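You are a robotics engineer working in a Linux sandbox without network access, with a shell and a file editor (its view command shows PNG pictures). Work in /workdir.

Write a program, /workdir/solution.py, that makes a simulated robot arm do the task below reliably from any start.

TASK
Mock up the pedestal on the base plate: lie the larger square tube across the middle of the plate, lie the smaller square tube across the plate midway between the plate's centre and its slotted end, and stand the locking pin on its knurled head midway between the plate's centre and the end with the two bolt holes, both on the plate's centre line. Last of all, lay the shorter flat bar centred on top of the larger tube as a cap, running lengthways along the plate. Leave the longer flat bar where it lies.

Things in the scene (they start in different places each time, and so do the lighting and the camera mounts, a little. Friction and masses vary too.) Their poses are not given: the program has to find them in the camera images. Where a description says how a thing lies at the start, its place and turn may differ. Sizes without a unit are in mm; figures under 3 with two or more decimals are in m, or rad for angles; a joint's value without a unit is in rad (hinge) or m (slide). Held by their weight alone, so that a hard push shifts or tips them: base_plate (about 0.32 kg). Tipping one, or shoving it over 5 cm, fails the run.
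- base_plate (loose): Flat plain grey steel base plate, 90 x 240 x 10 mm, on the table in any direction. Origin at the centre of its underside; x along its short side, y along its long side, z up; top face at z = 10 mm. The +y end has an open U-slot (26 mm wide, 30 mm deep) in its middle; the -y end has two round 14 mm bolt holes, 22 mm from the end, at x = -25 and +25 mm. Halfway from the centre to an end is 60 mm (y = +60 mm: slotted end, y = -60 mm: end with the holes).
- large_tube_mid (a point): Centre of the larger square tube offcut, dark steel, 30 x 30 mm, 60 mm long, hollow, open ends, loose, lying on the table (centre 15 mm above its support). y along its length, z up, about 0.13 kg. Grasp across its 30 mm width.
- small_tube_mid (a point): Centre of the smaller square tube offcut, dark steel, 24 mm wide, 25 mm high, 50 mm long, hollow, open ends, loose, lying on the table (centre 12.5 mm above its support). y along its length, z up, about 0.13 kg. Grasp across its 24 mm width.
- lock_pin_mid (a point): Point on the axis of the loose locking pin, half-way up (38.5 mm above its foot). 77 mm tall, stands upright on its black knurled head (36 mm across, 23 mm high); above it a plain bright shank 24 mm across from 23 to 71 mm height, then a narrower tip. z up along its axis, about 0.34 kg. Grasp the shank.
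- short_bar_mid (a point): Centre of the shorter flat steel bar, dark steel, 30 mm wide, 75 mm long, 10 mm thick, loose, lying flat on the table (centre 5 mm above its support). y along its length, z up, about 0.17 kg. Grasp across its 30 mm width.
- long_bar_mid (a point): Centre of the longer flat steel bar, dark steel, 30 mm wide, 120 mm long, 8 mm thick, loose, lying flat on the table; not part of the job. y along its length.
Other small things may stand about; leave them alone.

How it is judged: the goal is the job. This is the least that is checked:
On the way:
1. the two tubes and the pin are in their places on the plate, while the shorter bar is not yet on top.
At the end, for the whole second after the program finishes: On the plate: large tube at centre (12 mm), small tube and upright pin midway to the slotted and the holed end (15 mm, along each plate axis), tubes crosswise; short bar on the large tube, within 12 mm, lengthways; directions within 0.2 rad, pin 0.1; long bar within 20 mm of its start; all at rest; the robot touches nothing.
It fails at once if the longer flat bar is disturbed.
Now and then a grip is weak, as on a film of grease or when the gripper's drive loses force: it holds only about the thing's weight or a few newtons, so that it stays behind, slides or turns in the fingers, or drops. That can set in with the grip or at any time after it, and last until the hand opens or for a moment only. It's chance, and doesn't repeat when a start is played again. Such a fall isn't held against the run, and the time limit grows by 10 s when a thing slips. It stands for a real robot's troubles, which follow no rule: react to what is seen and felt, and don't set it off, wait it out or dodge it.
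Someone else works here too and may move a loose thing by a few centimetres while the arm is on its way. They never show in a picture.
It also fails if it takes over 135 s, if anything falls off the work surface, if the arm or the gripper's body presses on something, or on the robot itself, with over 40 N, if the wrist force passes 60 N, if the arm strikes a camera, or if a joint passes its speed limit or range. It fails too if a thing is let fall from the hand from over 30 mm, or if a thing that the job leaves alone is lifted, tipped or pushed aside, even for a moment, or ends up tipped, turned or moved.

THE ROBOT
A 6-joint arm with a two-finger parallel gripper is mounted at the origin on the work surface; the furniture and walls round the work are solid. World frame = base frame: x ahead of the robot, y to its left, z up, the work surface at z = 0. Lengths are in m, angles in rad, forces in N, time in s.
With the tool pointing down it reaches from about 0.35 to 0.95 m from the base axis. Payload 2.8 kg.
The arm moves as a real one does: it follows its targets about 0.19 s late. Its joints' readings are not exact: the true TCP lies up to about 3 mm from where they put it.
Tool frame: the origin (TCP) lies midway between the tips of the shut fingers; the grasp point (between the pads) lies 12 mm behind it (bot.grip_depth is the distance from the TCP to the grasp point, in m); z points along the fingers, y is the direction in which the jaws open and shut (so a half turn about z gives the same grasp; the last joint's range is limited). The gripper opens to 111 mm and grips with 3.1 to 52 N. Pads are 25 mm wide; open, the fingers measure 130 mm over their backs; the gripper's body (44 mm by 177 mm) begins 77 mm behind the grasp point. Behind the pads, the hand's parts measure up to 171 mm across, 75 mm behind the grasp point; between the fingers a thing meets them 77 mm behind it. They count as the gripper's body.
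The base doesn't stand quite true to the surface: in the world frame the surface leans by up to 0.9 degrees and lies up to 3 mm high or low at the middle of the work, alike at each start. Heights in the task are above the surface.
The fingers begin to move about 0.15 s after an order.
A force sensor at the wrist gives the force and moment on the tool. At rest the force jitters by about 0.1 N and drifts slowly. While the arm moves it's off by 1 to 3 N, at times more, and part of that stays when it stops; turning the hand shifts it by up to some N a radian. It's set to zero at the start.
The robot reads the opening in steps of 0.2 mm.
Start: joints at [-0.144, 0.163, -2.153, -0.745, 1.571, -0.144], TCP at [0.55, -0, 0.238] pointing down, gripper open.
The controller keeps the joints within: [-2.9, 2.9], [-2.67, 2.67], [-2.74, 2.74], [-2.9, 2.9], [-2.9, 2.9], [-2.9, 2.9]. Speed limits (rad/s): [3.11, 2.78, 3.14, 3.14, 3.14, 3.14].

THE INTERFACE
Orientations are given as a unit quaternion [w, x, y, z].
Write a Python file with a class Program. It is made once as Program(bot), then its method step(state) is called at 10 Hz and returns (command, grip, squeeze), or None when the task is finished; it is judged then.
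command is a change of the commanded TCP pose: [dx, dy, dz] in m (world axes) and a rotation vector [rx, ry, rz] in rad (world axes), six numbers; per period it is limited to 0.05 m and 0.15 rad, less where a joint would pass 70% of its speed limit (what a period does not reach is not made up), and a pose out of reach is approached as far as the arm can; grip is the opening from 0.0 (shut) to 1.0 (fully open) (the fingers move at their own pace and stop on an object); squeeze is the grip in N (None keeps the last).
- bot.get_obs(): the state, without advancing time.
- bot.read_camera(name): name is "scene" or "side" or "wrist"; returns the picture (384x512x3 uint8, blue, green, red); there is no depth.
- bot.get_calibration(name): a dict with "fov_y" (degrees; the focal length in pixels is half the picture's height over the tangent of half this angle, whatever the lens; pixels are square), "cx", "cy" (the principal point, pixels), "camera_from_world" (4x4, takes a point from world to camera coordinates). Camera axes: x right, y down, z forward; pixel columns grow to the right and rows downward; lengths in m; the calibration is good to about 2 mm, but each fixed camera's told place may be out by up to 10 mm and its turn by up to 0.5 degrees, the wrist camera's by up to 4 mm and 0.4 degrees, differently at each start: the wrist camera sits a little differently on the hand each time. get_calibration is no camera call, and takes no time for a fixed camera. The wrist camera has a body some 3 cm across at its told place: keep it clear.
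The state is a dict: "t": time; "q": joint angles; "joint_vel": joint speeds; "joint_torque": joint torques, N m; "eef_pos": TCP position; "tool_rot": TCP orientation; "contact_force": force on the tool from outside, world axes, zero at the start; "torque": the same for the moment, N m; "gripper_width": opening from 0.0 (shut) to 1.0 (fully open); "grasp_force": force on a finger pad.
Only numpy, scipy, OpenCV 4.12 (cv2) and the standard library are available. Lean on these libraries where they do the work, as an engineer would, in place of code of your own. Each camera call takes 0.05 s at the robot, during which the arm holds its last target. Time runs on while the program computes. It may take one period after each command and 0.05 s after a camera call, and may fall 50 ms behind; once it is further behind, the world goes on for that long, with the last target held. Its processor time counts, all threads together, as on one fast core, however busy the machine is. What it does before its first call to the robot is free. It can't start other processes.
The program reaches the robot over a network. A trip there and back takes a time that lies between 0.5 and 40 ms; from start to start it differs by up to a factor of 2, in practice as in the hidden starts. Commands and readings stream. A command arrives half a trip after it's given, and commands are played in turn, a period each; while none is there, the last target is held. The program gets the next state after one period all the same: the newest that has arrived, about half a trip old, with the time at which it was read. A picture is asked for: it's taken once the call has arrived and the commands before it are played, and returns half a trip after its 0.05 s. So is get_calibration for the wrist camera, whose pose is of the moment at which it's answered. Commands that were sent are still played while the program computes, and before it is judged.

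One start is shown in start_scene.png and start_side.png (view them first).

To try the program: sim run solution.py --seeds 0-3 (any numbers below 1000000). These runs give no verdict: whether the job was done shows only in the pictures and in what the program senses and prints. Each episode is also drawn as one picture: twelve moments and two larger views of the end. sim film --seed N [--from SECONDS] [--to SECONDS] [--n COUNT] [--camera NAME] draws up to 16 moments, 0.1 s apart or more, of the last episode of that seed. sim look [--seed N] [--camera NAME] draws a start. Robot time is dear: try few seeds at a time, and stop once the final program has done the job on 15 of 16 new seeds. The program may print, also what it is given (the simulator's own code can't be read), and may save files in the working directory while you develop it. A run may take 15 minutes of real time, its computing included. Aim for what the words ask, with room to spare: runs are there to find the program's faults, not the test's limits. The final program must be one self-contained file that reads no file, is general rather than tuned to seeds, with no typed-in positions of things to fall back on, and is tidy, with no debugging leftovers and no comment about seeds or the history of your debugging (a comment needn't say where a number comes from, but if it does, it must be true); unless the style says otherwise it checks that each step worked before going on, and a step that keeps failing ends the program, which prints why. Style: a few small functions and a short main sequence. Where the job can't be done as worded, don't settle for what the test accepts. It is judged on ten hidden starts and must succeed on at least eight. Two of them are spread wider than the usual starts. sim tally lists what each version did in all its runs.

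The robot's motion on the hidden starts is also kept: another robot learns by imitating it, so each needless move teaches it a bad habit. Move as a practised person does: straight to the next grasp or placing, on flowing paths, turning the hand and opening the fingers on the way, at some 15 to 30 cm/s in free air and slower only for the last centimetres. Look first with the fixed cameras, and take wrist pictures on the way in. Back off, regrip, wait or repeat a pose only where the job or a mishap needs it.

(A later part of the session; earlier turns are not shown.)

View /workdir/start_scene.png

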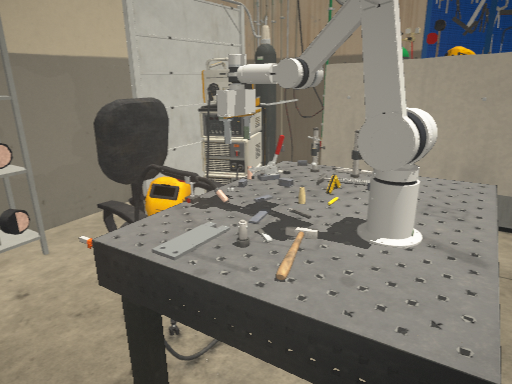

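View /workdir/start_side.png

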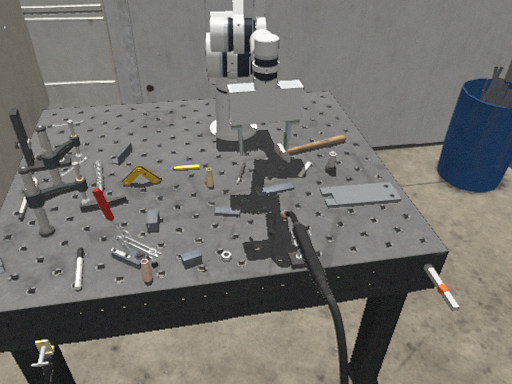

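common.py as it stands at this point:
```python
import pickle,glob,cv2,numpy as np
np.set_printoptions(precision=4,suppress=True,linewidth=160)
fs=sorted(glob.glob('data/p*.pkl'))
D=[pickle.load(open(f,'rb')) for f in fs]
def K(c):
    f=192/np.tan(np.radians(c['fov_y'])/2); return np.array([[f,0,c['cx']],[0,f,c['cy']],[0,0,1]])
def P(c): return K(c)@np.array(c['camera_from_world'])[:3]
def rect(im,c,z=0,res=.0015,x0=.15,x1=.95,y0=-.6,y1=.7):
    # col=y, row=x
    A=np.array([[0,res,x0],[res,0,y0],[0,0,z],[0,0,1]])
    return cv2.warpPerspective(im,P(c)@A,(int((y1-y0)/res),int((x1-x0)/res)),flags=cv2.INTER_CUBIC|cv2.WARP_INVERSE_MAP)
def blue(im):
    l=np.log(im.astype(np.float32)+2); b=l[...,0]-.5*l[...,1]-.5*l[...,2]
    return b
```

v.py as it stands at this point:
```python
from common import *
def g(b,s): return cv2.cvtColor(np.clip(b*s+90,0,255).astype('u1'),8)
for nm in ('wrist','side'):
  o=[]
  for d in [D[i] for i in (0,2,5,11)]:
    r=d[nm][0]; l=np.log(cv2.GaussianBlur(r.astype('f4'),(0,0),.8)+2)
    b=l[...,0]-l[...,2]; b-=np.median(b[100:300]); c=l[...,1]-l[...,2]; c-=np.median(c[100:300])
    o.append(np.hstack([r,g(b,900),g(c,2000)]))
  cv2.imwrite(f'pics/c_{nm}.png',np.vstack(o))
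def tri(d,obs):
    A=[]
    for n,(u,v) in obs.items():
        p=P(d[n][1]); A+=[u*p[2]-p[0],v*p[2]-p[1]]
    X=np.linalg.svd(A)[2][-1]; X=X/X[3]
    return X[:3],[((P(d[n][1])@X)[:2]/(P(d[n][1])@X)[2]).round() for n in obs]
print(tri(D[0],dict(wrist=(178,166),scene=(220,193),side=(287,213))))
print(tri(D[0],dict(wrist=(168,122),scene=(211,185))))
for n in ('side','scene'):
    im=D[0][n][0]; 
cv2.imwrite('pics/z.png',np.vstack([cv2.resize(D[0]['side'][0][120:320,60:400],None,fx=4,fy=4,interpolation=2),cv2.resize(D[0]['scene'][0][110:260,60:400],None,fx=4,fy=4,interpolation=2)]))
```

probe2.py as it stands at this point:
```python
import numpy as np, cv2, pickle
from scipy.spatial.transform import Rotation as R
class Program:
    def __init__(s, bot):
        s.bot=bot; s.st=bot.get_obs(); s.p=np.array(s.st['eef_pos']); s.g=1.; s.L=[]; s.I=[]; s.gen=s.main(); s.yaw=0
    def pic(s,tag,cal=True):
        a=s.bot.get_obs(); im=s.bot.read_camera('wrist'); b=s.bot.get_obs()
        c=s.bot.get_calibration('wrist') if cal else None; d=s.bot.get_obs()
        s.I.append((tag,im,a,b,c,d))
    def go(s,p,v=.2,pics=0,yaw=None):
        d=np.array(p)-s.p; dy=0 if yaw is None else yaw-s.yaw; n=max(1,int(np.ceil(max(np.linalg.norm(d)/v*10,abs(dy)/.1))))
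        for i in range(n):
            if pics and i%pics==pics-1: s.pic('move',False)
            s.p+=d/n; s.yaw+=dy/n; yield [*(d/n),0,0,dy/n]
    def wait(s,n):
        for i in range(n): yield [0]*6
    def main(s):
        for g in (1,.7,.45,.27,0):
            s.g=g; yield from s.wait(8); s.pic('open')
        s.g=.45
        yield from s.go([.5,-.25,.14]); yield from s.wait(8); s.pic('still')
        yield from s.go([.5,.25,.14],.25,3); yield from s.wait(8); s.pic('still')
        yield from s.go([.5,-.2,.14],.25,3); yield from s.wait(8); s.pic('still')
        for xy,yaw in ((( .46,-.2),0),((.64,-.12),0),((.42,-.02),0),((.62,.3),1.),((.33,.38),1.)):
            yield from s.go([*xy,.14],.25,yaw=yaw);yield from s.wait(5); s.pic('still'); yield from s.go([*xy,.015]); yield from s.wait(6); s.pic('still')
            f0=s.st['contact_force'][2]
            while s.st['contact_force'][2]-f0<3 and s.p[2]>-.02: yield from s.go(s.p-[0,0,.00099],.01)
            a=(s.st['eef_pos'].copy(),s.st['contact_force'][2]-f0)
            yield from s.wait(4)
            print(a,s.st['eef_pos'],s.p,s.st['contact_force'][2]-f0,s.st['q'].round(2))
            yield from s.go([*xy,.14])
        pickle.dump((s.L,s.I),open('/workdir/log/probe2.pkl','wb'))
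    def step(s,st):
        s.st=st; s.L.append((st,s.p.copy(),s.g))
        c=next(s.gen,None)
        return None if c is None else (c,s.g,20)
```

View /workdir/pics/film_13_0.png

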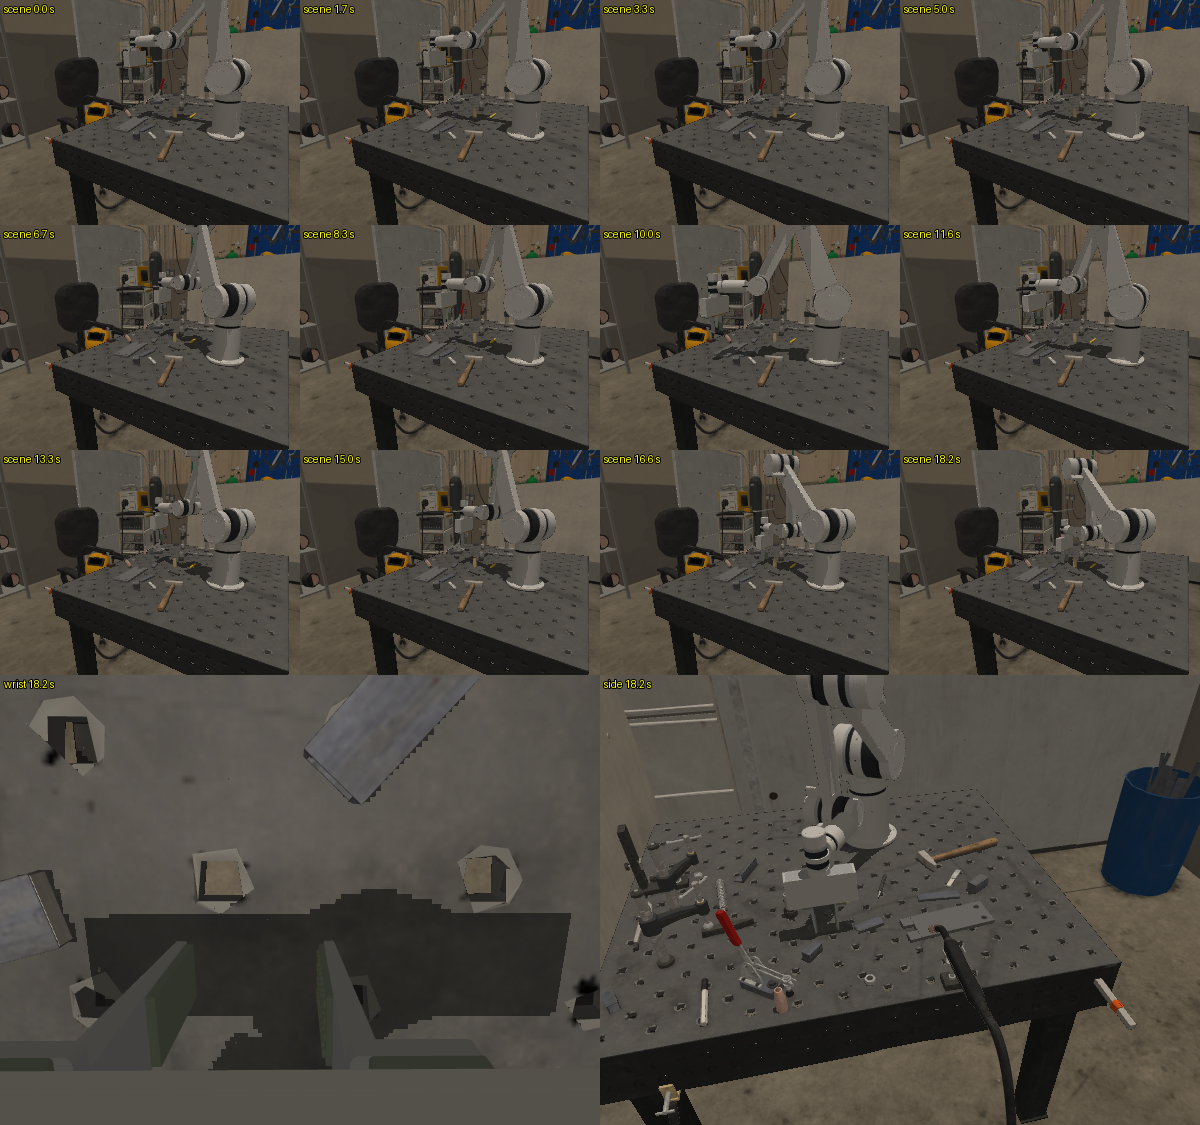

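```bash
cd /workdir; python3 - <<'E'
s=open('probe2.py').read()
s=s.replace("s.go([*xy,.015])","s.go([*xy,.009],.12)").replace("f0<3 and","f0<1.5 and").replace("[0,0,.00099],.01)","[0,0,.0003],.01)")
s=s.replace("yield from s.wait(4)\n","yield from s.wait(3)\n            pickle.dump((s.L,s.I),open('/workdir/log/probe2.pkl','wb'))\n")
open('probe2.py','w').write(s)
E
time sim run probe2.py --seeds 0
```

```text
seed 0: ran (58.8 s)
  peaks (forces smoothed over 0.04 s; joint_speed as a share of its limit): {'wrist_N': 31.69, 'joint_speed': 0.33}
  printed:
    (array([ 0.4602507 , -0.2004601 , -0.00173648]), np.float64(2.382362104391288)) [ 0.46023716 -0.20050468 -0.00188165] [ 0.46  -0.2   -0.003] 16.270840965844787 [-0.57  0.83 -2.4  -1.66  1.57 -0.57]
    (array([ 0.64029561, -0.11928163, -0.00147872]), np.float64(7.752045184744816)) [ 0.64041107 -0.11928855 -0.00150246] [ 0.64   -0.12   -0.0027] 17.833245559249118 [-0.31  0.88 -1.95 -1.26  1.57 -0.31]
    (array([ 0.42039035, -0.02009482, -0.00192577]), np.float64(7.33460949526146)) [ 0.42053547 -0.02013255 -0.00198971] [ 0.42   -0.02   -0.0033] 22.86127068956093 [-0.24  0.91 -2.63 -1.97  1.57 -0.24]
    (array([ 0.62043396,  0.3006445 , -0.00240367]), np.float64(5.81408429827488)) [ 0.62051314  0.30065814 -0.00245278] [ 0.62    0.3    -0.0039] 14.612192752902148 [ 0.34  0.91 -1.83 -1.17  1.57 -0.66]
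    (array([ 0.33000679,  0.38040954, -0.00341996]), np.float64(7.434536803164065)) [ 0.33006832  0.38041113 -0.00355897] [ 0.33    0.38   -0.0048] 23.54919759419065 [ 0.7   0.83 -2.39 -1.66  1.57 -0.3 ]
seed 0 drawn, picture: /workdir/pics/film_14_0.png
1 run

real	0m38.359s
user	0m0.026s
sys	0m0.008s
```

```bash
cd /workdir; cat > v.py <<'E'
from common import *
from scipy.spatial.transform import Rotation as R
L,I=pickle.load(open('log/probe2.pkl','rb'))
def T(s):
    M=np.eye(4); M[:3,:3]=R.from_quat(np.roll(s['tool_rot'],-1)).as_matrix(); M[:3,3]=s['eef_pos']; return M
for tag,im,a,b,c,d in I:
    print(tag,a['t'],b['t'],d['t'],round(b['gripper_width'],3),a['eef_pos'],b['eef_pos'], '' if c is None else (np.linalg.inv(T(d))@np.linalg.inv(c['camera_from_world']))[:3,[2,3]].T.ravel()*1000)
for st,p,g in L[:20]+L[38:85]+L[140:215]: print(st['t'],p,st['eef_pos'],g,round(st['gripper_width'],3),round(st['grasp_force'],1),st['contact_force'].round(1))
ims=[i[1] for i in I]
sel=ims[:5]+[i[1] for i in I if i[0]=='move'][:7]
cv2.imwrite('pics/a.png',np.vstack([np.hstack(sel[i:i+3]) for i in range(0,12,3)]))
E
python3 v.py
```

View /workdir/pics/a.png

```text
open 0.7833 0.8833 0.925 1.0 [0.5496 0.0001 0.2378] [0.5495 0.     0.2378] [-239.5258   -0.8115  970.8897   66.2247   19.3762 -162.4748]
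open 1.725 1.8167 1.8583 0.699 [0.5496 0.     0.2378] [0.5495 0.0001 0.2378] [-239.5186   -0.7902  970.8915   66.215    19.4142 -162.4938]
open 2.6583 2.75 2.7917 0.45 [0.5495 0.     0.2378] [0.5495 0.0001 0.2378] [-239.5941   -0.8176  970.8728   66.2409   19.3852 -162.444 ]
open 3.5917 3.6917 3.725 0.271 [0.5496 0.0001 0.2378] [0.5496 0.     0.2379] [-239.562    -0.7714  970.8808   66.233    19.4143 -162.4662]
open 4.525 4.6167 4.6583 0.004 [0.5495 0.     0.2378] [0.5496 0.     0.2379] [-239.5709   -0.7449  970.8786   66.2257   19.3904 -162.4596]
still 6.8583 6.9583 7.0 0.45 [ 0.5005 -0.2498  0.1411] [ 0.5006 -0.2499  0.1412] [-239.5416   -0.846   970.8857   66.2276   19.3585 -162.4606]
move 7.2 7.2917 7.2917 0.45 [ 0.5016 -0.2488  0.1416] [ 0.5008 -0.2338  0.1383] 
move 7.5917 7.6833 7.6833 0.45 [ 0.5013 -0.1785  0.1406] [ 0.5014 -0.157   0.1406] 
move 7.9833 8.075 8.075 0.45 [ 0.5011 -0.1035  0.1404] [ 0.5012 -0.0821  0.1405] 
move 8.375 8.475 8.475 0.45 [ 0.5012 -0.0286  0.1406] [ 0.5013 -0.0054  0.1406] 
move 8.775 8.875 8.875 0.45 [0.4991 0.0464 0.1407] [0.4987 0.0695 0.1421] 
move 9.175 9.2667 9.2667 0.45 [0.5005 0.1211 0.1432] [0.5006 0.1423 0.1431] 
still 10.3667 10.4583 10.5 0.45 [0.5005 0.2496 0.1407] [0.5005 0.2498 0.1406] [-239.5285   -0.8319  970.889    66.2321   19.3848 -162.4769]
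move 10.7 10.8 10.8 0.45 [0.5008 0.2477 0.1402] [0.4989 0.2308 0.1363] 
move 11.1 11.2 11.2 0.45 [0.5004 0.1792 0.1393] [0.5007 0.1559 0.1394] 
move 11.5 11.5917 11.5917 0.45 [0.5007 0.104  0.1397] [0.5009 0.0828 0.1397] 
move 11.8917 11.9833 11.9833 0.45 [0.5009 0.0291 0.14  ] [0.5011 0.0078 0.1401] 
move 12.2833 12.375 12.375 0.45 [ 0.4991 -0.0455  0.1402] [ 0.4985 -0.0665  0.1413] 
move 12.675 12.775 12.775 0.45 [ 0.5005 -0.1207  0.1429] [ 0.5007 -0.144   0.1428] 
still 13.675 13.775 13.8083 0.45 [ 0.5005 -0.1999  0.1408] [ 0.5005 -0.1999  0.1408] [-239.4763   -0.7686  970.9019   66.2357   19.4023 -162.5055]
still 14.5083 14.6 14.6417 0.45 [ 0.461  -0.2001  0.1397] [ 0.4607 -0.1999  0.1397] [-239.5655   -0.8347  970.8798   66.2252   19.3956 -162.4627]
still 16.3417 16.4417 16.4833 0.45 [ 0.4609 -0.2002  0.0113] [ 0.4606 -0.2     0.0105] [-239.5311   -0.7702  970.8884   66.2159   19.3851 -162.4988]
still 22.8833 22.975 23.0167 0.45 [ 0.6401 -0.121   0.1411] [ 0.6403 -0.121   0.1412] [-239.5259   -0.7655  970.8897   66.2201   19.4315 -162.5041]
still 24.7167 24.8083 24.85 0.45 [ 0.6401 -0.12    0.0094] [ 0.6402 -0.12    0.0095] [-239.4708   -0.7829  970.9032   66.2334   19.4139 -162.5109]
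still 31.35 31.45 31.4833 0.45 [ 0.4219 -0.0211  0.1399] [ 0.4212 -0.0207  0.14  ] [-239.446    -0.8011  970.9093   66.2253   19.3998 -162.5153]
still 33.1833 33.275 33.3167 0.45 [ 0.421  -0.0202  0.0116] [ 0.4207 -0.0201  0.0106] [-239.5339   -0.8182  970.8876   66.2096   19.4067 -162.4924]
still 40.6167 40.7167 40.7583 0.45 [0.6206 0.2992 0.141 ] [0.6208 0.2994 0.1412] [-239.51     -0.8001  970.8936   66.2161   19.3936 -162.4693]
still 42.4583 42.55 42.5917 0.45 [0.6201 0.2998 0.0094] [0.6202 0.2998 0.0094] [-239.5882   -0.8032  970.8743   66.2199   19.3717 -162.4635]
still 49.7917 49.8833 49.925 0.45 [0.3317 0.38   0.1402] [0.3313 0.3798 0.1402] [-239.5055   -0.7782  970.8947   66.2542   19.4372 -162.4955]
still 51.625 51.725 51.7583 0.45 [0.3309 0.3802 0.0113] [0.3306 0.38   0.0105] [-239.5328   -0.7727  970.888    66.2289   19.3865 -162.483 ]
0.0 [0.5496 0.     0.2379] [0.5496 0.     0.2379] 1.0 1.0 0.0 [0. 0. 0.]
0.0833 [0.5496 0.     0.2379] [0.5495 0.     0.2378] 1 1.0 0.0 [-0.1 -0.2  0.1]
0.1833 [0.5496 0.     0.2379] [0.5495 0.0001 0.2378] 1 1.0 0.0 [0.1 0.1 0. ]
0.2833 [0.5496 0.     0.2379] [0.5495 0.0001 0.2378] 1 1.0 0.0 [ 0.  -0.2  0.1]
0.3833 [0.5496 0.     0.2379] [0.5495 0.0001 0.2378] 1 1.0 0.0 [ 0.  -0.1 -0.1]
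0.4833 [0.5496 0.     0.2379] [0.5495 0.0001 0.2378] 1 1.0 0.0 [ 0.1 -0.2 -0.2]
0.5833 [0.5496 0.     0.2379] [0.5495 0.0001 0.2378] 1 1.0 0.0 [-0.   0.1 -0.2]
0.6833 [0.5496 0.     0.2379] [0.5495 0.0001 0.2378] 1 1.0 0.0 [-0.  -0.2  0.1]
0.7833 [0.5496 0.     0.2379] [0.5496 0.0001 0.2378] 1 1.0 0.0 [-0.2  0.2 -0. ]
1.025 [0.5496 0.     0.2379] [0.5496 0.     0.2378] 0.7 1.0 0.0 [ 0.3  0.1 -0.2]
1.125 [0.5496 0.     0.2379] [0.5496 0.0001 0.2379] 0.7 0.998 0.0 [-0.1 -0.1 -0. ]
1.225 [0.5496 0.     0.2379] [0.5495 0.     0.2378] 0.7 0.924 0.0 [ 0.1 -0.1  0.2]
1.325 [0.5496 0.     0.2379] [0.5495 0.0001 0.2378] 0.7 0.817 0.0 [ 0.  -0.1 -0.1]
1.425 [0.5496 0.     0.2379] [0.5495 0.     0.2378] 0.7 0.721 0.0 [ 0.   0.2 -0.1]
1.525 [0.5496 0.     0.2379] [0.5495 0.     0.2378] 0.7 0.703 0.0 [-0.2 -0.1  0.1]
1.625 [0.5496 0.     0.2379] [0.5495 0.0001 0.2378] 0.7 0.701 0.0 [-0.  -0.1  0.2]
1.725 [0.5496 0.     0.2379] [0.5496 0.     0.2378] 0.7 0.699 0.0 [-0.1  0.1 -0.1]
1.9583 [0.5496 0.     0.2379] [0.5495 0.0001 0.2379] 0.45 0.699 0.0 [ 0.  -0.1 -0. ]
2.0583 [0.5496 0.     0.2379] [0.5496 0.     0.2379] 0.45 0.699 0.0 [0.1 0.1 0. ]
2.1583 [0.5496 0.     0.2379] [0.5496 0.0001 0.2379] 0.45 0.623 0.0 [-0.1  0.2  0. ]
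4.325 [0.5496 0.     0.2379] [0.5496 0.     0.2379] 0 0.004 0.0 [-0.  -0.  -0.3]
4.425 [0.5496 0.     0.2379] [0.5496 0.0001 0.2378] 0 0.004 0.0 [0.1 0.1 0. ]
4.525 [0.5496 0.     0.2379] [0.5495 0.     0.2378] 0 0.004 0.0 [ 0.   0.3 -0. ]
4.7583 [ 0.546  -0.0178  0.2309] [0.5495 0.0001 0.2378] 0.45 0.004 0.0 [ 0.1  0.  -0.2]
4.8583 [ 0.5425 -0.0357  0.2239] [ 0.5496 -0.0023  0.2379] 0.45 0.006 0.0 [ 0.7  0.3 -0.2]
4.9583 [ 0.5389 -0.0535  0.2169] [ 0.5482 -0.0146  0.2353] 0.45 0.082 0.0 [0.3 0.5 1.1]
5.0583 [ 0.5354 -0.0714  0.2099] [ 0.5444 -0.032   0.2279] 0.45 0.187 0.0 [-0.2 -1.1 -1.1]
5.1583 [ 0.5319 -0.0893  0.2029] [ 0.5406 -0.05    0.22  ] 0.45 0.299 0.0 [-2.1 -1.1 -2.6]
5.2583 [ 0.5283 -0.1071  0.1959] [ 0.5372 -0.0679  0.213 ] 0.45 0.408 0.0 [ 0.3 -1.1  0.4]
5.3583 [ 0.5248 -0.125   0.1889] [ 0.5338 -0.0858  0.2061] 0.45 0.444 0.0 [-0.2  0.5  0.6]
5.4583 [ 0.5212 -0.1428  0.1819] [ 0.5302 -0.1036  0.1992] 0.45 0.45 0.0 [-1.2 -0.2  0.5]
5.5583 [ 0.5177 -0.1607  0.175 ] [ 0.5267 -0.1215  0.1922] 0.45 0.45 0.0 [0.3 0.4 1.6]
5.6583 [ 0.5142 -0.1786  0.168 ] [ 0.5231 -0.1393  0.1852] 0.45 0.45 0.0 [0.5 0.7 0.5]
5.7583 [ 0.5106 -0.1964  0.161 ] [ 0.5196 -0.1572  0.1782] 0.45 0.45 0.0 [ 0.2 -1.2  0.5]
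5.8583 [ 0.5071 -0.2143  0.154 ] [ 0.5161 -0.1751  0.1712] 0.45 0.45 0.0 [ 0.1 -0.8  0.1]
5.9583 [ 0.5035 -0.2321  0.147 ] [ 0.5119 -0.1926  0.1637] 0.45 0.45 0.0 [1.2 0.4 0.8]
6.0583 [ 0.5  -0.25  0.14] [ 0.5067 -0.2095  0.1552] 0.45 0.45 0.0 [0.8 0.4 0.1]
6.1583 [ 0.5  -0.25  0.14] [ 0.5011 -0.2259  0.1465] 0.45 0.45 0.0 [-1.4  0.1  0.4]
6.2583 [ 0.5  -0.25  0.14] [ 0.4986 -0.2401  0.1406] 0.45 0.45 0.0 [-1.7 -1.5  0. ]
6.3583 [ 0.5  -0.25  0.14] [ 0.4985 -0.2464  0.1389] 0.45 0.45 0.0 [-0.2 -0.3 -0.4]
6.4583 [ 0.5  -0.25  0.14] [ 0.4994 -0.2484  0.1399] 0.45 0.45 0.0 [-0.2 -0.1 -0.3]
6.5583 [ 0.5  -0.25  0.14] [ 0.5001 -0.249   0.1406] 0.45 0.45 0.0 [-0.7 -0.4 -0.3]
6.6583 [ 0.5  -0.25  0.14] [ 0.5004 -0.2493  0.1409] 0.45 0.45 0.0 [0.1 0.4 0. ]
6.7583 [ 0.5  -0.25  0.14] [ 0.5005 -0.2496  0.141 ] 0.45 0.45 0.0 [-0.3  0.3  0.1]
6.8583 [ 0.5  -0.25  0.14] [ 0.5005 -0.2498  0.1411] 0.45 0.45 0.0 [-0.5  0.3 -0.1]
7.1 [ 0.5   -0.225  0.14 ] [ 0.5005 -0.2501  0.1411] 0.45 0.45 0.0 [-0.3  0.7  0. ]
7.2 [ 0.5  -0.2   0.14] [ 0.5016 -0.2488  0.1416] 0.45 0.45 0.0 [-0.4 -1.6  1. ]
7.3917 [ 0.5   -0.175  0.14 ] [ 0.5001 -0.2132  0.1378] 0.45 0.45 0.0 [-0.8  1.4  1.9]
7.4917 [ 0.5  -0.15  0.14] [ 0.5012 -0.1985  0.1403] 0.45 0.45 0.0 [-0.3  0.   1.6]
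7.5917 [ 0.5   -0.125  0.14 ] [ 0.5013 -0.1785  0.1406] 0.45 0.45 0.0 [-0.1 -0.3 -0.6]
7.7833 [ 0.5  -0.1   0.14] [ 0.5014 -0.137   0.1409] 0.45 0.45 0.0 [ 0.5  1.8 -0.5]
7.8833 [ 0.5   -0.075  0.14 ] [ 0.5013 -0.123   0.1409] 0.45 0.45 0.0 [0.1 0.3 1.4]
7.9833 [ 0.5  -0.05  0.14] [ 0.5011 -0.1035  0.1404] 0.45 0.45 0.0 [-2.  -1.  -0.2]
8.175 [ 0.5   -0.025  0.14 ] [ 0.5012 -0.0622  0.1407] 0.45 0.45 0.0 [-1.2  1.7  0.2]
8.275 [ 0.5  -0.    0.14] [ 0.5011 -0.048   0.1407] 0.45 0.45 0.0 [ 0.4 -0.6 -0.1]
8.375 [0.5   0.025 0.14 ] [ 0.5012 -0.0286  0.1406] 0.45 0.45 0.0 [-0.8 -2.1 -0.1]
8.575 [0.5  0.05 0.14] [0.5011 0.0139 0.1407] 0.45 0.45 0.0 [ 0.2  0.2 -1.4]
8.675 [0.5   0.075 0.14 ] [0.5005 0.0273 0.1406] 0.45 0.45 0.0 [ 0.4 -1.7 -1.1]
8.775 [0.5  0.1  0.14] [0.4991 0.0464 0.1407] 0.45 0.45 0.0 [ 2.9 -0.7 -0.2]
8.975 [0.5   0.125 0.14 ] [0.4998 0.0887 0.1442] 0.45 0.45 0.0 [-0.3 -0.7  1.7]
9.075 [0.5  0.15 0.14] [0.5001 0.102  0.1436] 0.45 0.45 0.0 [-0.4 -1.6  0.6]
9.175 [0.5   0.175 0.14 ] [0.5005 0.1211 0.1432] 0.45 0.45 0.0 [-0.1 -0.8 -0.3]
9.3667 [0.5  0.2  0.14] [0.5002 0.1623 0.1428] 0.45 0.45 0.0 [-0.2  0.8  0. ]
9.4667 [0.5   0.225 0.14 ] [0.5001 0.1765 0.1423] 0.45 0.45 0.0 [ 0.1 -1.7  0.3]
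9.5667 [0.5  0.25 0.14] [0.5009 0.196  0.1426] 0.45 0.45 0.0 [ 0.8 -1.1  0.2]
9.6667 [0.5  0.25 0.14] [0.5011 0.2192 0.1427] 0.45 0.45 0.0 [ 0.7 -0.9  1.5]
9.7667 [0.5  0.25 0.14] [0.5005 0.2383 0.1419] 0.45 0.45 0.0 [-0.4  1.8  0.1]
16.3417 [ 0.46  -0.2    0.009] [ 0.4609 -0.2002  0.0113] 0.45 0.45 0.0 [-0.1 -0.2  0. ]
16.5833 [ 0.46   -0.2     0.0087] [ 0.4604 -0.1999  0.0098] 0.45 0.45 0.0 [-0.   0.2 -0.1]
16.6833 [ 0.46   -0.2     0.0084] [ 0.4605 -0.1999  0.0097] 0.45 0.45 0.0 [-0.3  0.4 -0.3]
16.7833 [ 0.46   -0.2     0.0081] [ 0.4605 -0.2     0.0095] 0.45 0.45 0.0 [-0.2  0.2 -0.1]
16.8833 [ 0.46   -0.2     0.0078] [ 0.4604 -0.1999  0.0091] 0.45 0.45 0.0 [ 0.4  0.1 -0. ]
16.9833 [ 0.46   -0.2     0.0075] [ 0.4604 -0.1999  0.0087] 0.45 0.45 0.0 [0.3 0.2 0.1]
17.0833 [ 0.46   -0.2     0.0072] [ 0.4604 -0.1999  0.0084] 0.45 0.45 0.0 [ 0.1 -0.   0.4]
17.1833 [ 0.46   -0.2     0.0069] [ 0.4605 -0.2     0.0082] 0.45 0.45 0.0 [-0.2  0.1  0. ]
17.2833 [ 0.46   -0.2     0.0066] [ 0.4604 -0.2     0.0078] 0.45 0.45 0.0 [-0.   0.2  0.1]
17.3833 [ 0.46   -0.2     0.0063] [ 0.4604 -0.2     0.0075] 0.45 0.45 0.0 [ 0.1 -0.2 -0.1]
17.4833 [ 0.46  -0.2    0.006] [ 0.4604 -0.1999  0.0072] 0.45 0.45 0.0 [ 0.1  0.2 -0.5]
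17.5833 [ 0.46   -0.2     0.0057] [ 0.4603 -0.2004  0.007 ] 0.45 0.45 0.0 [-0.2 -0.1 -0.4]
17.6833 [ 0.46   -0.2     0.0054] [ 0.4603 -0.2004  0.0067] 0.45 0.45 0.0 [-0.7  0.1 -0.4]
17.7833 [ 0.46   -0.2     0.0051] [ 0.4602 -0.2004  0.0063] 0.45 0.45 0.0 [-0.4 -0.  -0.3]
17.8833 [ 0.46   -0.2     0.0048] [ 0.4603 -0.2005  0.0061] 0.45 0.45 0.0 [-0.3  0.2 -0.3]
17.9833 [ 0.46   -0.2     0.0045] [ 0.4602 -0.2005  0.0057] 0.45 0.45 0.0 [-0.5  0.3 -0.3]
18.0833 [ 0.46   -0.2     0.0042] [ 0.4602 -0.2004  0.0054] 0.45 0.45 0.0 [ 0.   0.2 -0.3]
18.1833 [ 0.46   -0.2     0.0039] [ 0.4602 -0.2005  0.0052] 0.45 0.45 0.0 [-0.1 -0.1 -0.3]
18.2833 [ 0.46   -0.2     0.0036] [ 0.4602 -0.2005  0.0048] 0.45 0.45 0.0 [ 0.2  0.1 -0.3]
18.3833 [ 0.46   -0.2     0.0033] [ 0.4602 -0.2004  0.0045] 0.45 0.45 0.0 [0.2 0.3 0.1]
18.4833 [ 0.46  -0.2    0.003] [ 0.4602 -0.2005  0.0042] 0.45 0.45 0.0 [-0.1 -0.3 -0.2]
18.5833 [ 0.46   -0.2     0.0027] [ 0.4602 -0.2005  0.0039] 0.45 0.45 0.0 [-0.1 -0.1  0.2]
18.6833 [ 0.46   -0.2     0.0024] [ 0.4602 -0.2005  0.0036] 0.45 0.45 0.0 [-0.3  0.1  0. ]
18.7833 [ 0.46   -0.2     0.0021] [ 0.4602 -0.2004  0.0033] 0.45 0.45 0.0 [-0.2  0.2  0.2]
18.8833 [ 0.46   -0.2     0.0018] [ 0.4603 -0.2005  0.0031] 0.45 0.45 0.0 [0.1 0.1 0.1]
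18.9833 [ 0.46   -0.2     0.0015] [ 0.4602 -0.2005  0.0027] 0.45 0.45 0.0 [ 0.1 -0.2 -0.2]
19.0833 [ 0.46   -0.2     0.0012] [ 0.4602 -0.2005  0.0024] 0.45 0.45 0.0 [-0.2 -0.1 -0.2]
19.1833 [ 0.46   -0.2     0.0009] [ 0.4602 -0.2005  0.0021] 0.45 0.45 0.0 [-0.3 -0.2  0.3]
19.2833 [ 0.46   -0.2     0.0006] [ 0.4602 -0.2004  0.0018] 0.45 0.45 0.0 [-0.3  0.1 -0.1]
19.3833 [ 0.46   -0.2     0.0003] [ 0.4602 -0.2004  0.0015] 0.45 0.45 0.0 [-0.3  0.1 -0.1]
19.4833 [ 0.46 -0.2   0.  ] [ 0.4602 -0.2005  0.0012] 0.45 0.45 0.0 [-0.2  0.1 -0.4]
19.5833 [ 0.46   -0.2    -0.0003] [ 0.4602 -0.2004  0.0009] 0.45 0.45 0.0 [ 0.3  0.2 -0.1]
19.6833 [ 0.46   -0.2    -0.0006] [ 0.4602 -0.2004  0.0006] 0.45 0.45 0.0 [-0.1  0.4 -0.1]
19.7833 [ 0.46   -0.2    -0.0009] [ 0.4602 -0.2005  0.0003] 0.45 0.45 0.0 [0.3 0.3 0.2]
19.8833 [ 0.46   -0.2    -0.0012] [ 0.4602 -0.2004  0.    ] 0.45 0.45 0.0 [-0.2  0.2  0. ]
19.9833 [ 0.46   -0.2    -0.0015] [ 0.4602 -0.2005 -0.0002] 0.45 0.45 0.0 [-0.2 -0.   0.1]
20.0833 [ 0.46   -0.2    -0.0018] [ 0.4602 -0.2004 -0.0006] 0.45 0.45 0.0 [-0.2  0.3 -0. ]
20.1833 [ 0.46   -0.2    -0.0021] [ 0.4602 -0.2005 -0.0009] 0.45 0.45 0.0 [0.  0.3 0.2]
20.2833 [ 0.46   -0.2    -0.0024] [ 0.4602 -0.2005 -0.0012] 0.45 0.45 0.0 [-0.2 -0.   0.3]
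20.3833 [ 0.46   -0.2    -0.0027] [ 0.4602 -0.2005 -0.0015] 0.45 0.45 0.0 [0.1 0.1 0.1]
20.4833 [ 0.46  -0.2   -0.003] [ 0.4603 -0.2005 -0.0017] 0.45 0.45 1.2 [-1.1  0.9  2.4]
20.5833 [ 0.46  -0.2   -0.003] [ 0.4603 -0.2005 -0.0018] 0.45 0.45 5.2 [-8.   2.6 10.5]
20.6833 [ 0.46  -0.2   -0.003] [ 0.4603 -0.2005 -0.0019] 0.45 0.45 7.5 [-11.5   3.6  15.1]
20.7833 [ 0.46  -0.2   -0.003] [ 0.4602 -0.2005 -0.0019] 0.45 0.45 8.2 [-13.    4.4  16.3]
20.8833 [ 0.46   -0.2     0.0149] [ 0.4603 -0.2005 -0.0019] 0.45 0.45 8.2 [-13.1   4.5  16.6]
20.9833 [ 0.46   -0.2     0.0328] [ 0.4605 -0.2006 -0.0007] 0.45 0.45 0.0 [ 0.1 -0.7 -0.7]
21.0833 [ 0.46   -0.2     0.0506] [ 0.4616 -0.2012  0.0087] 0.45 0.45 0.0 [ 0.8 -1.1 -1. ]
21.1833 [ 0.46   -0.2     0.0685] [ 0.4634 -0.2024  0.0268] 0.45 0.45 0.0 [ 0.3 -0.4  0.1]
21.2833 [ 0.46   -0.2     0.0864] [ 0.4646 -0.2031  0.0463] 0.45 0.45 0.0 [-0.   1.9  0.3]
21.3833 [ 0.46   -0.2     0.1043] [ 0.4651 -0.2034  0.0647] 0.45 0.45 0.0 [-0.9  0.7 -0.5]
21.4833 [ 0.46   -0.2     0.1221] [ 0.4644 -0.2031  0.0823] 0.45 0.45 0.0 [-0.6 -0.4 -0.1]
21.5833 [ 0.46 -0.2   0.14] [ 0.4622 -0.2016  0.0988] 0.45 0.45 0.0 [-1.1  1.  -0.5]
21.6833 [ 0.4825 -0.19    0.14  ] [ 0.4609 -0.2008  0.1157] 0.45 0.45 0.0 [-0.6  1.4 -0.4]
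21.7833 [ 0.505 -0.18   0.14 ] [ 0.4676 -0.1997  0.1328] 0.45 0.45 0.0 [-0.5  1.5  1. ]
21.8833 [ 0.5275 -0.17    0.14  ] [ 0.4839 -0.1937  0.1411] 0.45 0.45 0.0 [-0.1 -0.4  0.9]
21.9833 [ 0.55 -0.16  0.14] [ 0.5042 -0.1846  0.1441] 0.45 0.45 0.0 [-1.3 -0.4  0.4]
22.0833 [ 0.5725 -0.15    0.14  ] [ 0.5256 -0.1746  0.1438] 0.45 0.45 0.0 [ 0.6 -1.2  0.9]
22.1833 [ 0.595 -0.14   0.14 ] [ 0.5476 -0.1644  0.1431] 0.45 0.45 0.0 [-0.   0.4 -1.7]
22.2833 [ 0.6175 -0.13    0.14  ] [ 0.5701 -0.1543  0.143 ] 0.45 0.45 0.0 [-0.5  0.2 -0. ]
22.3833 [ 0.64 -0.12  0.14] [ 0.5926 -0.1441  0.143 ] 0.45 0.45 0.0 [-0.4  1.4 -0.6]
22.4833 [ 0.64 -0.12  0.14] [ 0.6151 -0.1341  0.1431] 0.45 0.45 0.0 [-1.4 -0.4  0.7]
22.5833 [ 0.64 -0.12  0.14] [ 0.6321 -0.1257  0.1418] 0.45 0.45 0.0 [-0.2  0.7  0.4]
22.6833 [ 0.64 -0.12  0.14] [ 0.6377 -0.1217  0.1399] 0.45 0.45 0.0 [-0.2 -0.1 -0.2]
22.7833 [ 0.64 -0.12  0.14] [ 0.6395 -0.121   0.1407] 0.45 0.45 0.0 [-0.1 -0.  -0.5]
22.8833 [ 0.64 -0.12  0.14] [ 0.6401 -0.121   0.1411] 0.45 0.45 0.0 [ 0.   0.5 -0.1]
23.1167 [ 0.64   -0.12    0.1281] [ 0.6404 -0.1206  0.1412] 0.45 0.45 0.0 [-0.1  0.1  0. ]
23.2167 [ 0.64   -0.12    0.1162] [ 0.6401 -0.1203  0.1391] 0.45 0.45 0.0 [-0.8  0.4  0.3]
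23.3167 [ 0.64   -0.12    0.1043] [ 0.6424 -0.1209  0.1329] 0.45 0.45 0.0 [-0.1  0.3  0.3]
23.4167 [ 0.64   -0.12    0.0924] [ 0.6434 -0.1212  0.1212] 0.45 0.45 0.0 [0.2 0.7 0.7]
23.5167 [ 0.64   -0.12    0.0805] [ 0.6417 -0.1205  0.1068] 0.45 0.45 0.0 [-0.5  2.  -0.7]
23.6167 [ 0.64   -0.12    0.0685] [ 0.641  -0.1202  0.0943] 0.45 0.45 0.0 [ 0.3  0.2 -0.1]
23.7167 [ 0.64   -0.12    0.0566] [ 0.6409 -0.1202  0.0828] 0.45 0.45 0.0 [-1.   0.2  1.3]
23.8167 [ 0.64   -0.12    0.0447] [ 0.6408 -0.1202  0.0711] 0.45 0.45 0.0 [ 1.6 -0.2  0. ]
23.9167 [ 0.64   -0.12    0.0328] [ 0.6408 -0.1201  0.0593] 0.45 0.45 0.0 [ 0.6 -1.  -0.6]
24.0167 [ 0.64   -0.12    0.0209] [ 0.6402 -0.12    0.047 ] 0.45 0.45 0.0 [-0.6  1.  -0.6]
```

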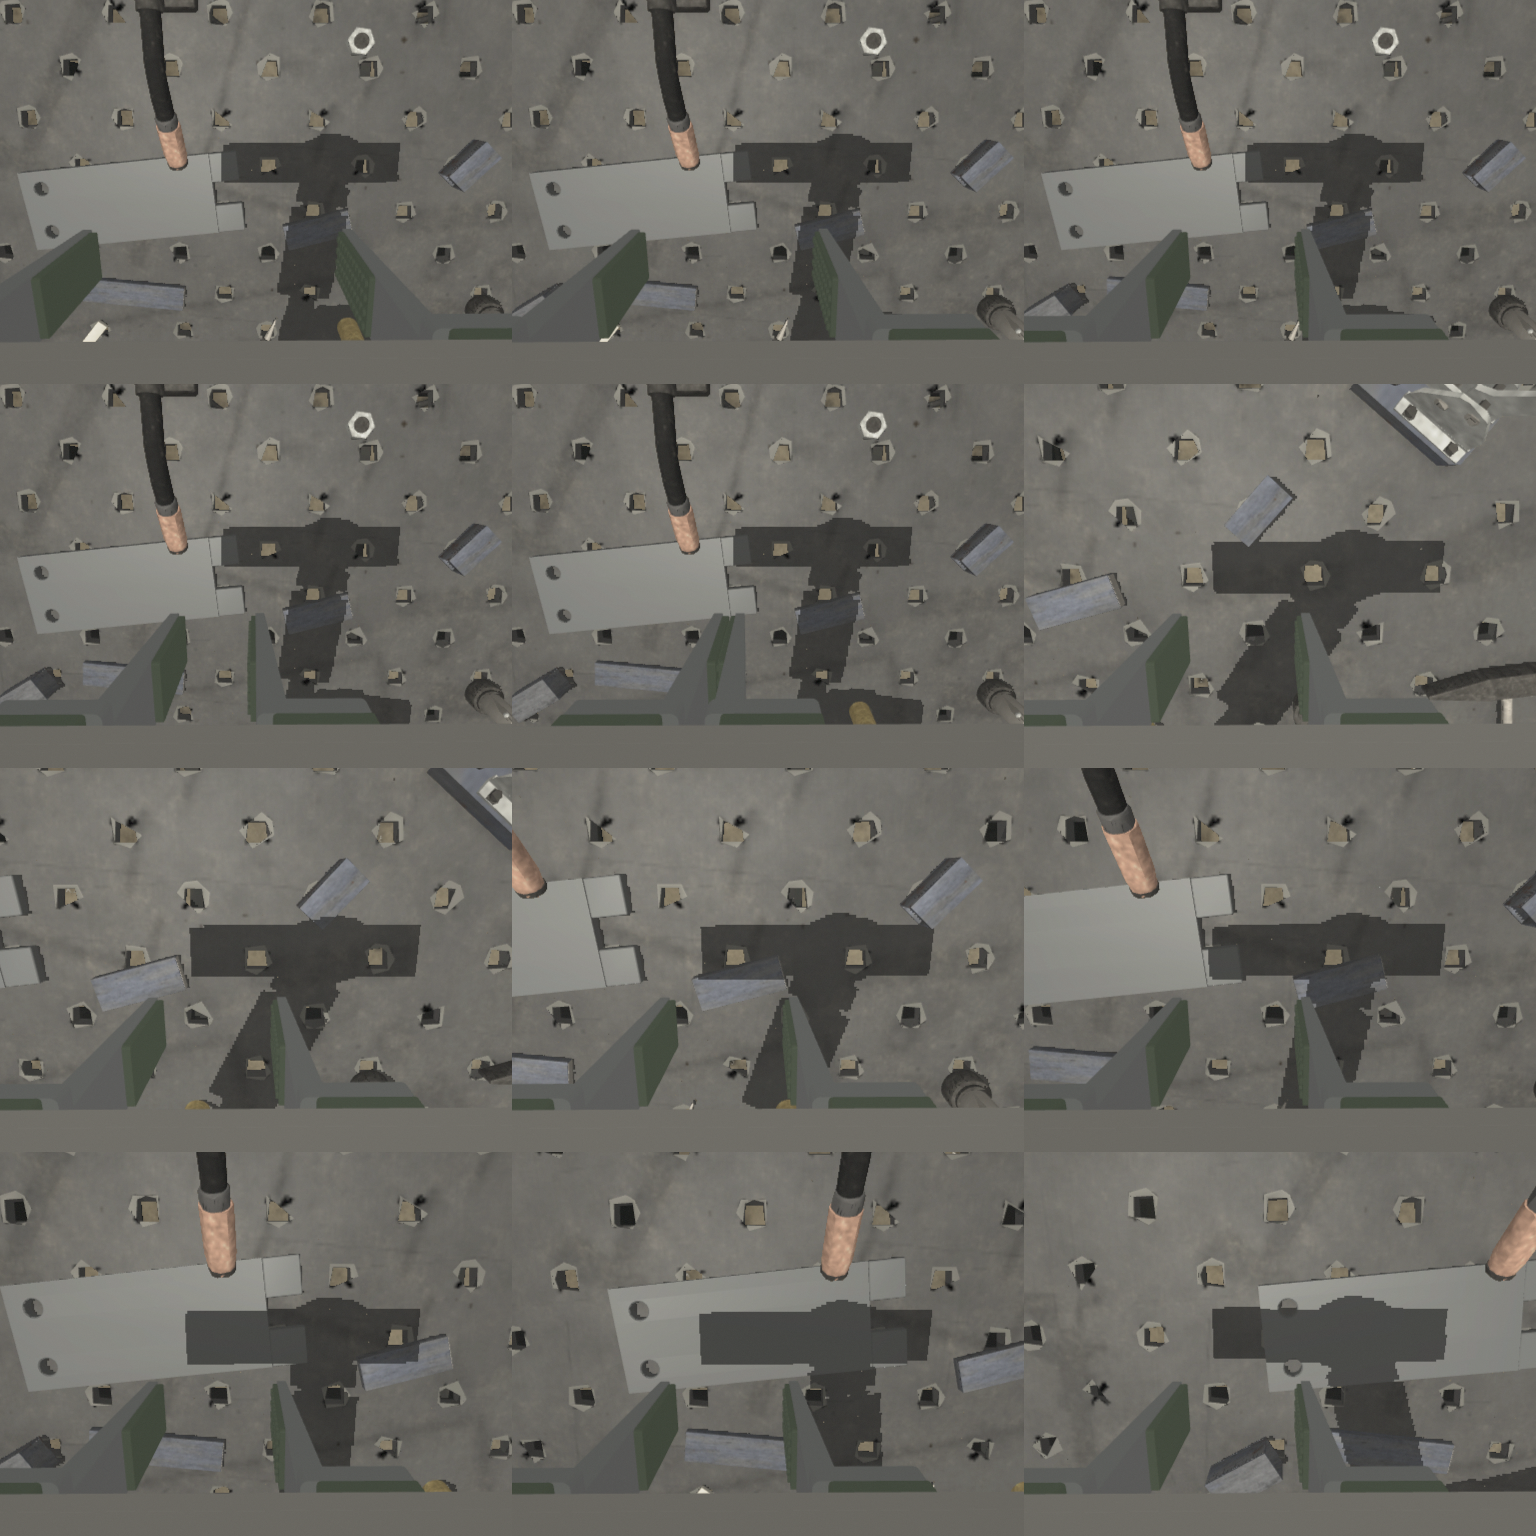

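```bash
cd /workdir; cat > probe3.py <<'E'
import numpy as np
from probe2 import Program as P
E
python3 - <<'E'
s=open('probe2.py').read()
a=s.index("    def main(s):"); b=s.index("    def step(")
s=s[:a]+'''    def main(s):
        s.g=.1
        for xy in ((.66,-.05),(.33,.16)):
            yield from s.go([*xy,.14],.25); yield from s.go([*xy,.02],.15); yield from s.go([*xy,.003],.04); yield from s.wait(3)
            f0=s.st['contact_force'][2]
            while s.st['contact_force'][2]-f0<1.5 and s.p[2]>-.012: yield from s.go(s.p-[0,0,.0004],.01)
            print(s.st['eef_pos'].round(4),s.p.round(4),round(s.st['contact_force'][2]-f0,1))
            yield from s.go([*xy,.14])
'''+s[b:]
s=s.replace("(.33,.16)","(.27,.27)")
open('probe3.py','w').write(s)
E
sim run probe3.py --seeds 1-4
cat > v.py <<'E'
from common import *
from scipy.spatial.transform import Rotation as R
def T(s):
    M=np.eye(4); M[:3,:3]=R.from_quat(np.roll(s['tool_rot'],-1)).as_matrix(); M[:3,3]=s['eef_pos']; return M
o=[]
for d in D:
    im,c=d['wrist']; l=np.log(cv2.GaussianBlur(im.astype('f4'),(0,0),.8)+1)
    g=l[...,1]-(l[...,0]+l[...,2])/2; g-=np.median(g)
    Pm=P(c)@T(d['obs'])
    v=cv2.cvtColor(np.clip(g*1000,0,255).astype('u1'),8)
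    ims=[]
    for s in (1,-1):
        p=Pm@[.0125,s*.0555,0,1]; p=p[:2]/p[2]
        u0,v0=int(p[0])-30,int(p[1])-25
        for w in (im,v):
            z=cv2.resize(w[v0:v0+60,u0:u0+60],None,fx=4,fy=4,interpolation=0); cv2.circle(z,(int((p[0]-u0)*4+2),int((p[1]-v0)*4+2)),2,(0,0,255),-1); ims.append(z)
    o.append(np.hstack(ims))
cv2.imwrite('pics/a.png',np.hstack([np.vstack(o[:6]),np.vstack(o[6:])]))
E
python3 v.py
```

View /workdir/pics/a.png

```text
seed 1: ran (13.02 s)
  peaks (forces smoothed over 0.04 s; joint_speed as a share of its limit): {'wrist_N': 24.77, 'joint_speed': 0.4}
  printed:
    [ 0.6605 -0.0501 -0.0017] [ 0.66   -0.05   -0.0034] 13.6
    [ 0.2769  0.2761 -0.0032] [ 0.27    0.27   -0.0066] 8.7
seed 2: ran (13.02 s)
  peaks (forces smoothed over 0.04 s; joint_speed as a share of its limit): {'wrist_N': 24.87, 'joint_speed': 0.4}
  printed:
    [ 0.6605 -0.0501 -0.0017] [ 0.66   -0.05   -0.0034] 14.0
    [ 0.2769  0.2761 -0.0032] [ 0.27    0.27   -0.0066] 8.2
seed 3: ran (12.92 s)
  peaks (forces smoothed over 0.04 s; joint_speed as a share of its limit): {'wrist_N': 24.55, 'joint_speed': 0.4}
  printed:
    [ 0.6605 -0.0501 -0.0017] [ 0.66   -0.05   -0.0034] 14.4
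    [ 0.2769  0.2761 -0.0032] [ 0.27    0.27   -0.0066] 9.4
seed 4: ran (12.92 s)
  peaks (forces smoothed over 0.04 s; joint_speed as a share of its limit): {'wrist_N': 24.62, 'joint_speed': 0.4}
  printed:
    [ 0.6605 -0.0501 -0.0017] [ 0.66   -0.05   -0.0034] 14.0
    [ 0.2768  0.2761 -0.0032] [ 0.27    0.27   -0.0066] 9.0
seed 1 drawn, picture: /workdir/pics/film_18_1.png
seed 2 drawn, picture: /workdir/pics/film_18_2.png
seed 3 drawn, picture: /workdir/pics/film_18_3.png
seed 4 drawn, picture: /workdir/pics/film_18_4.png
4 run
```

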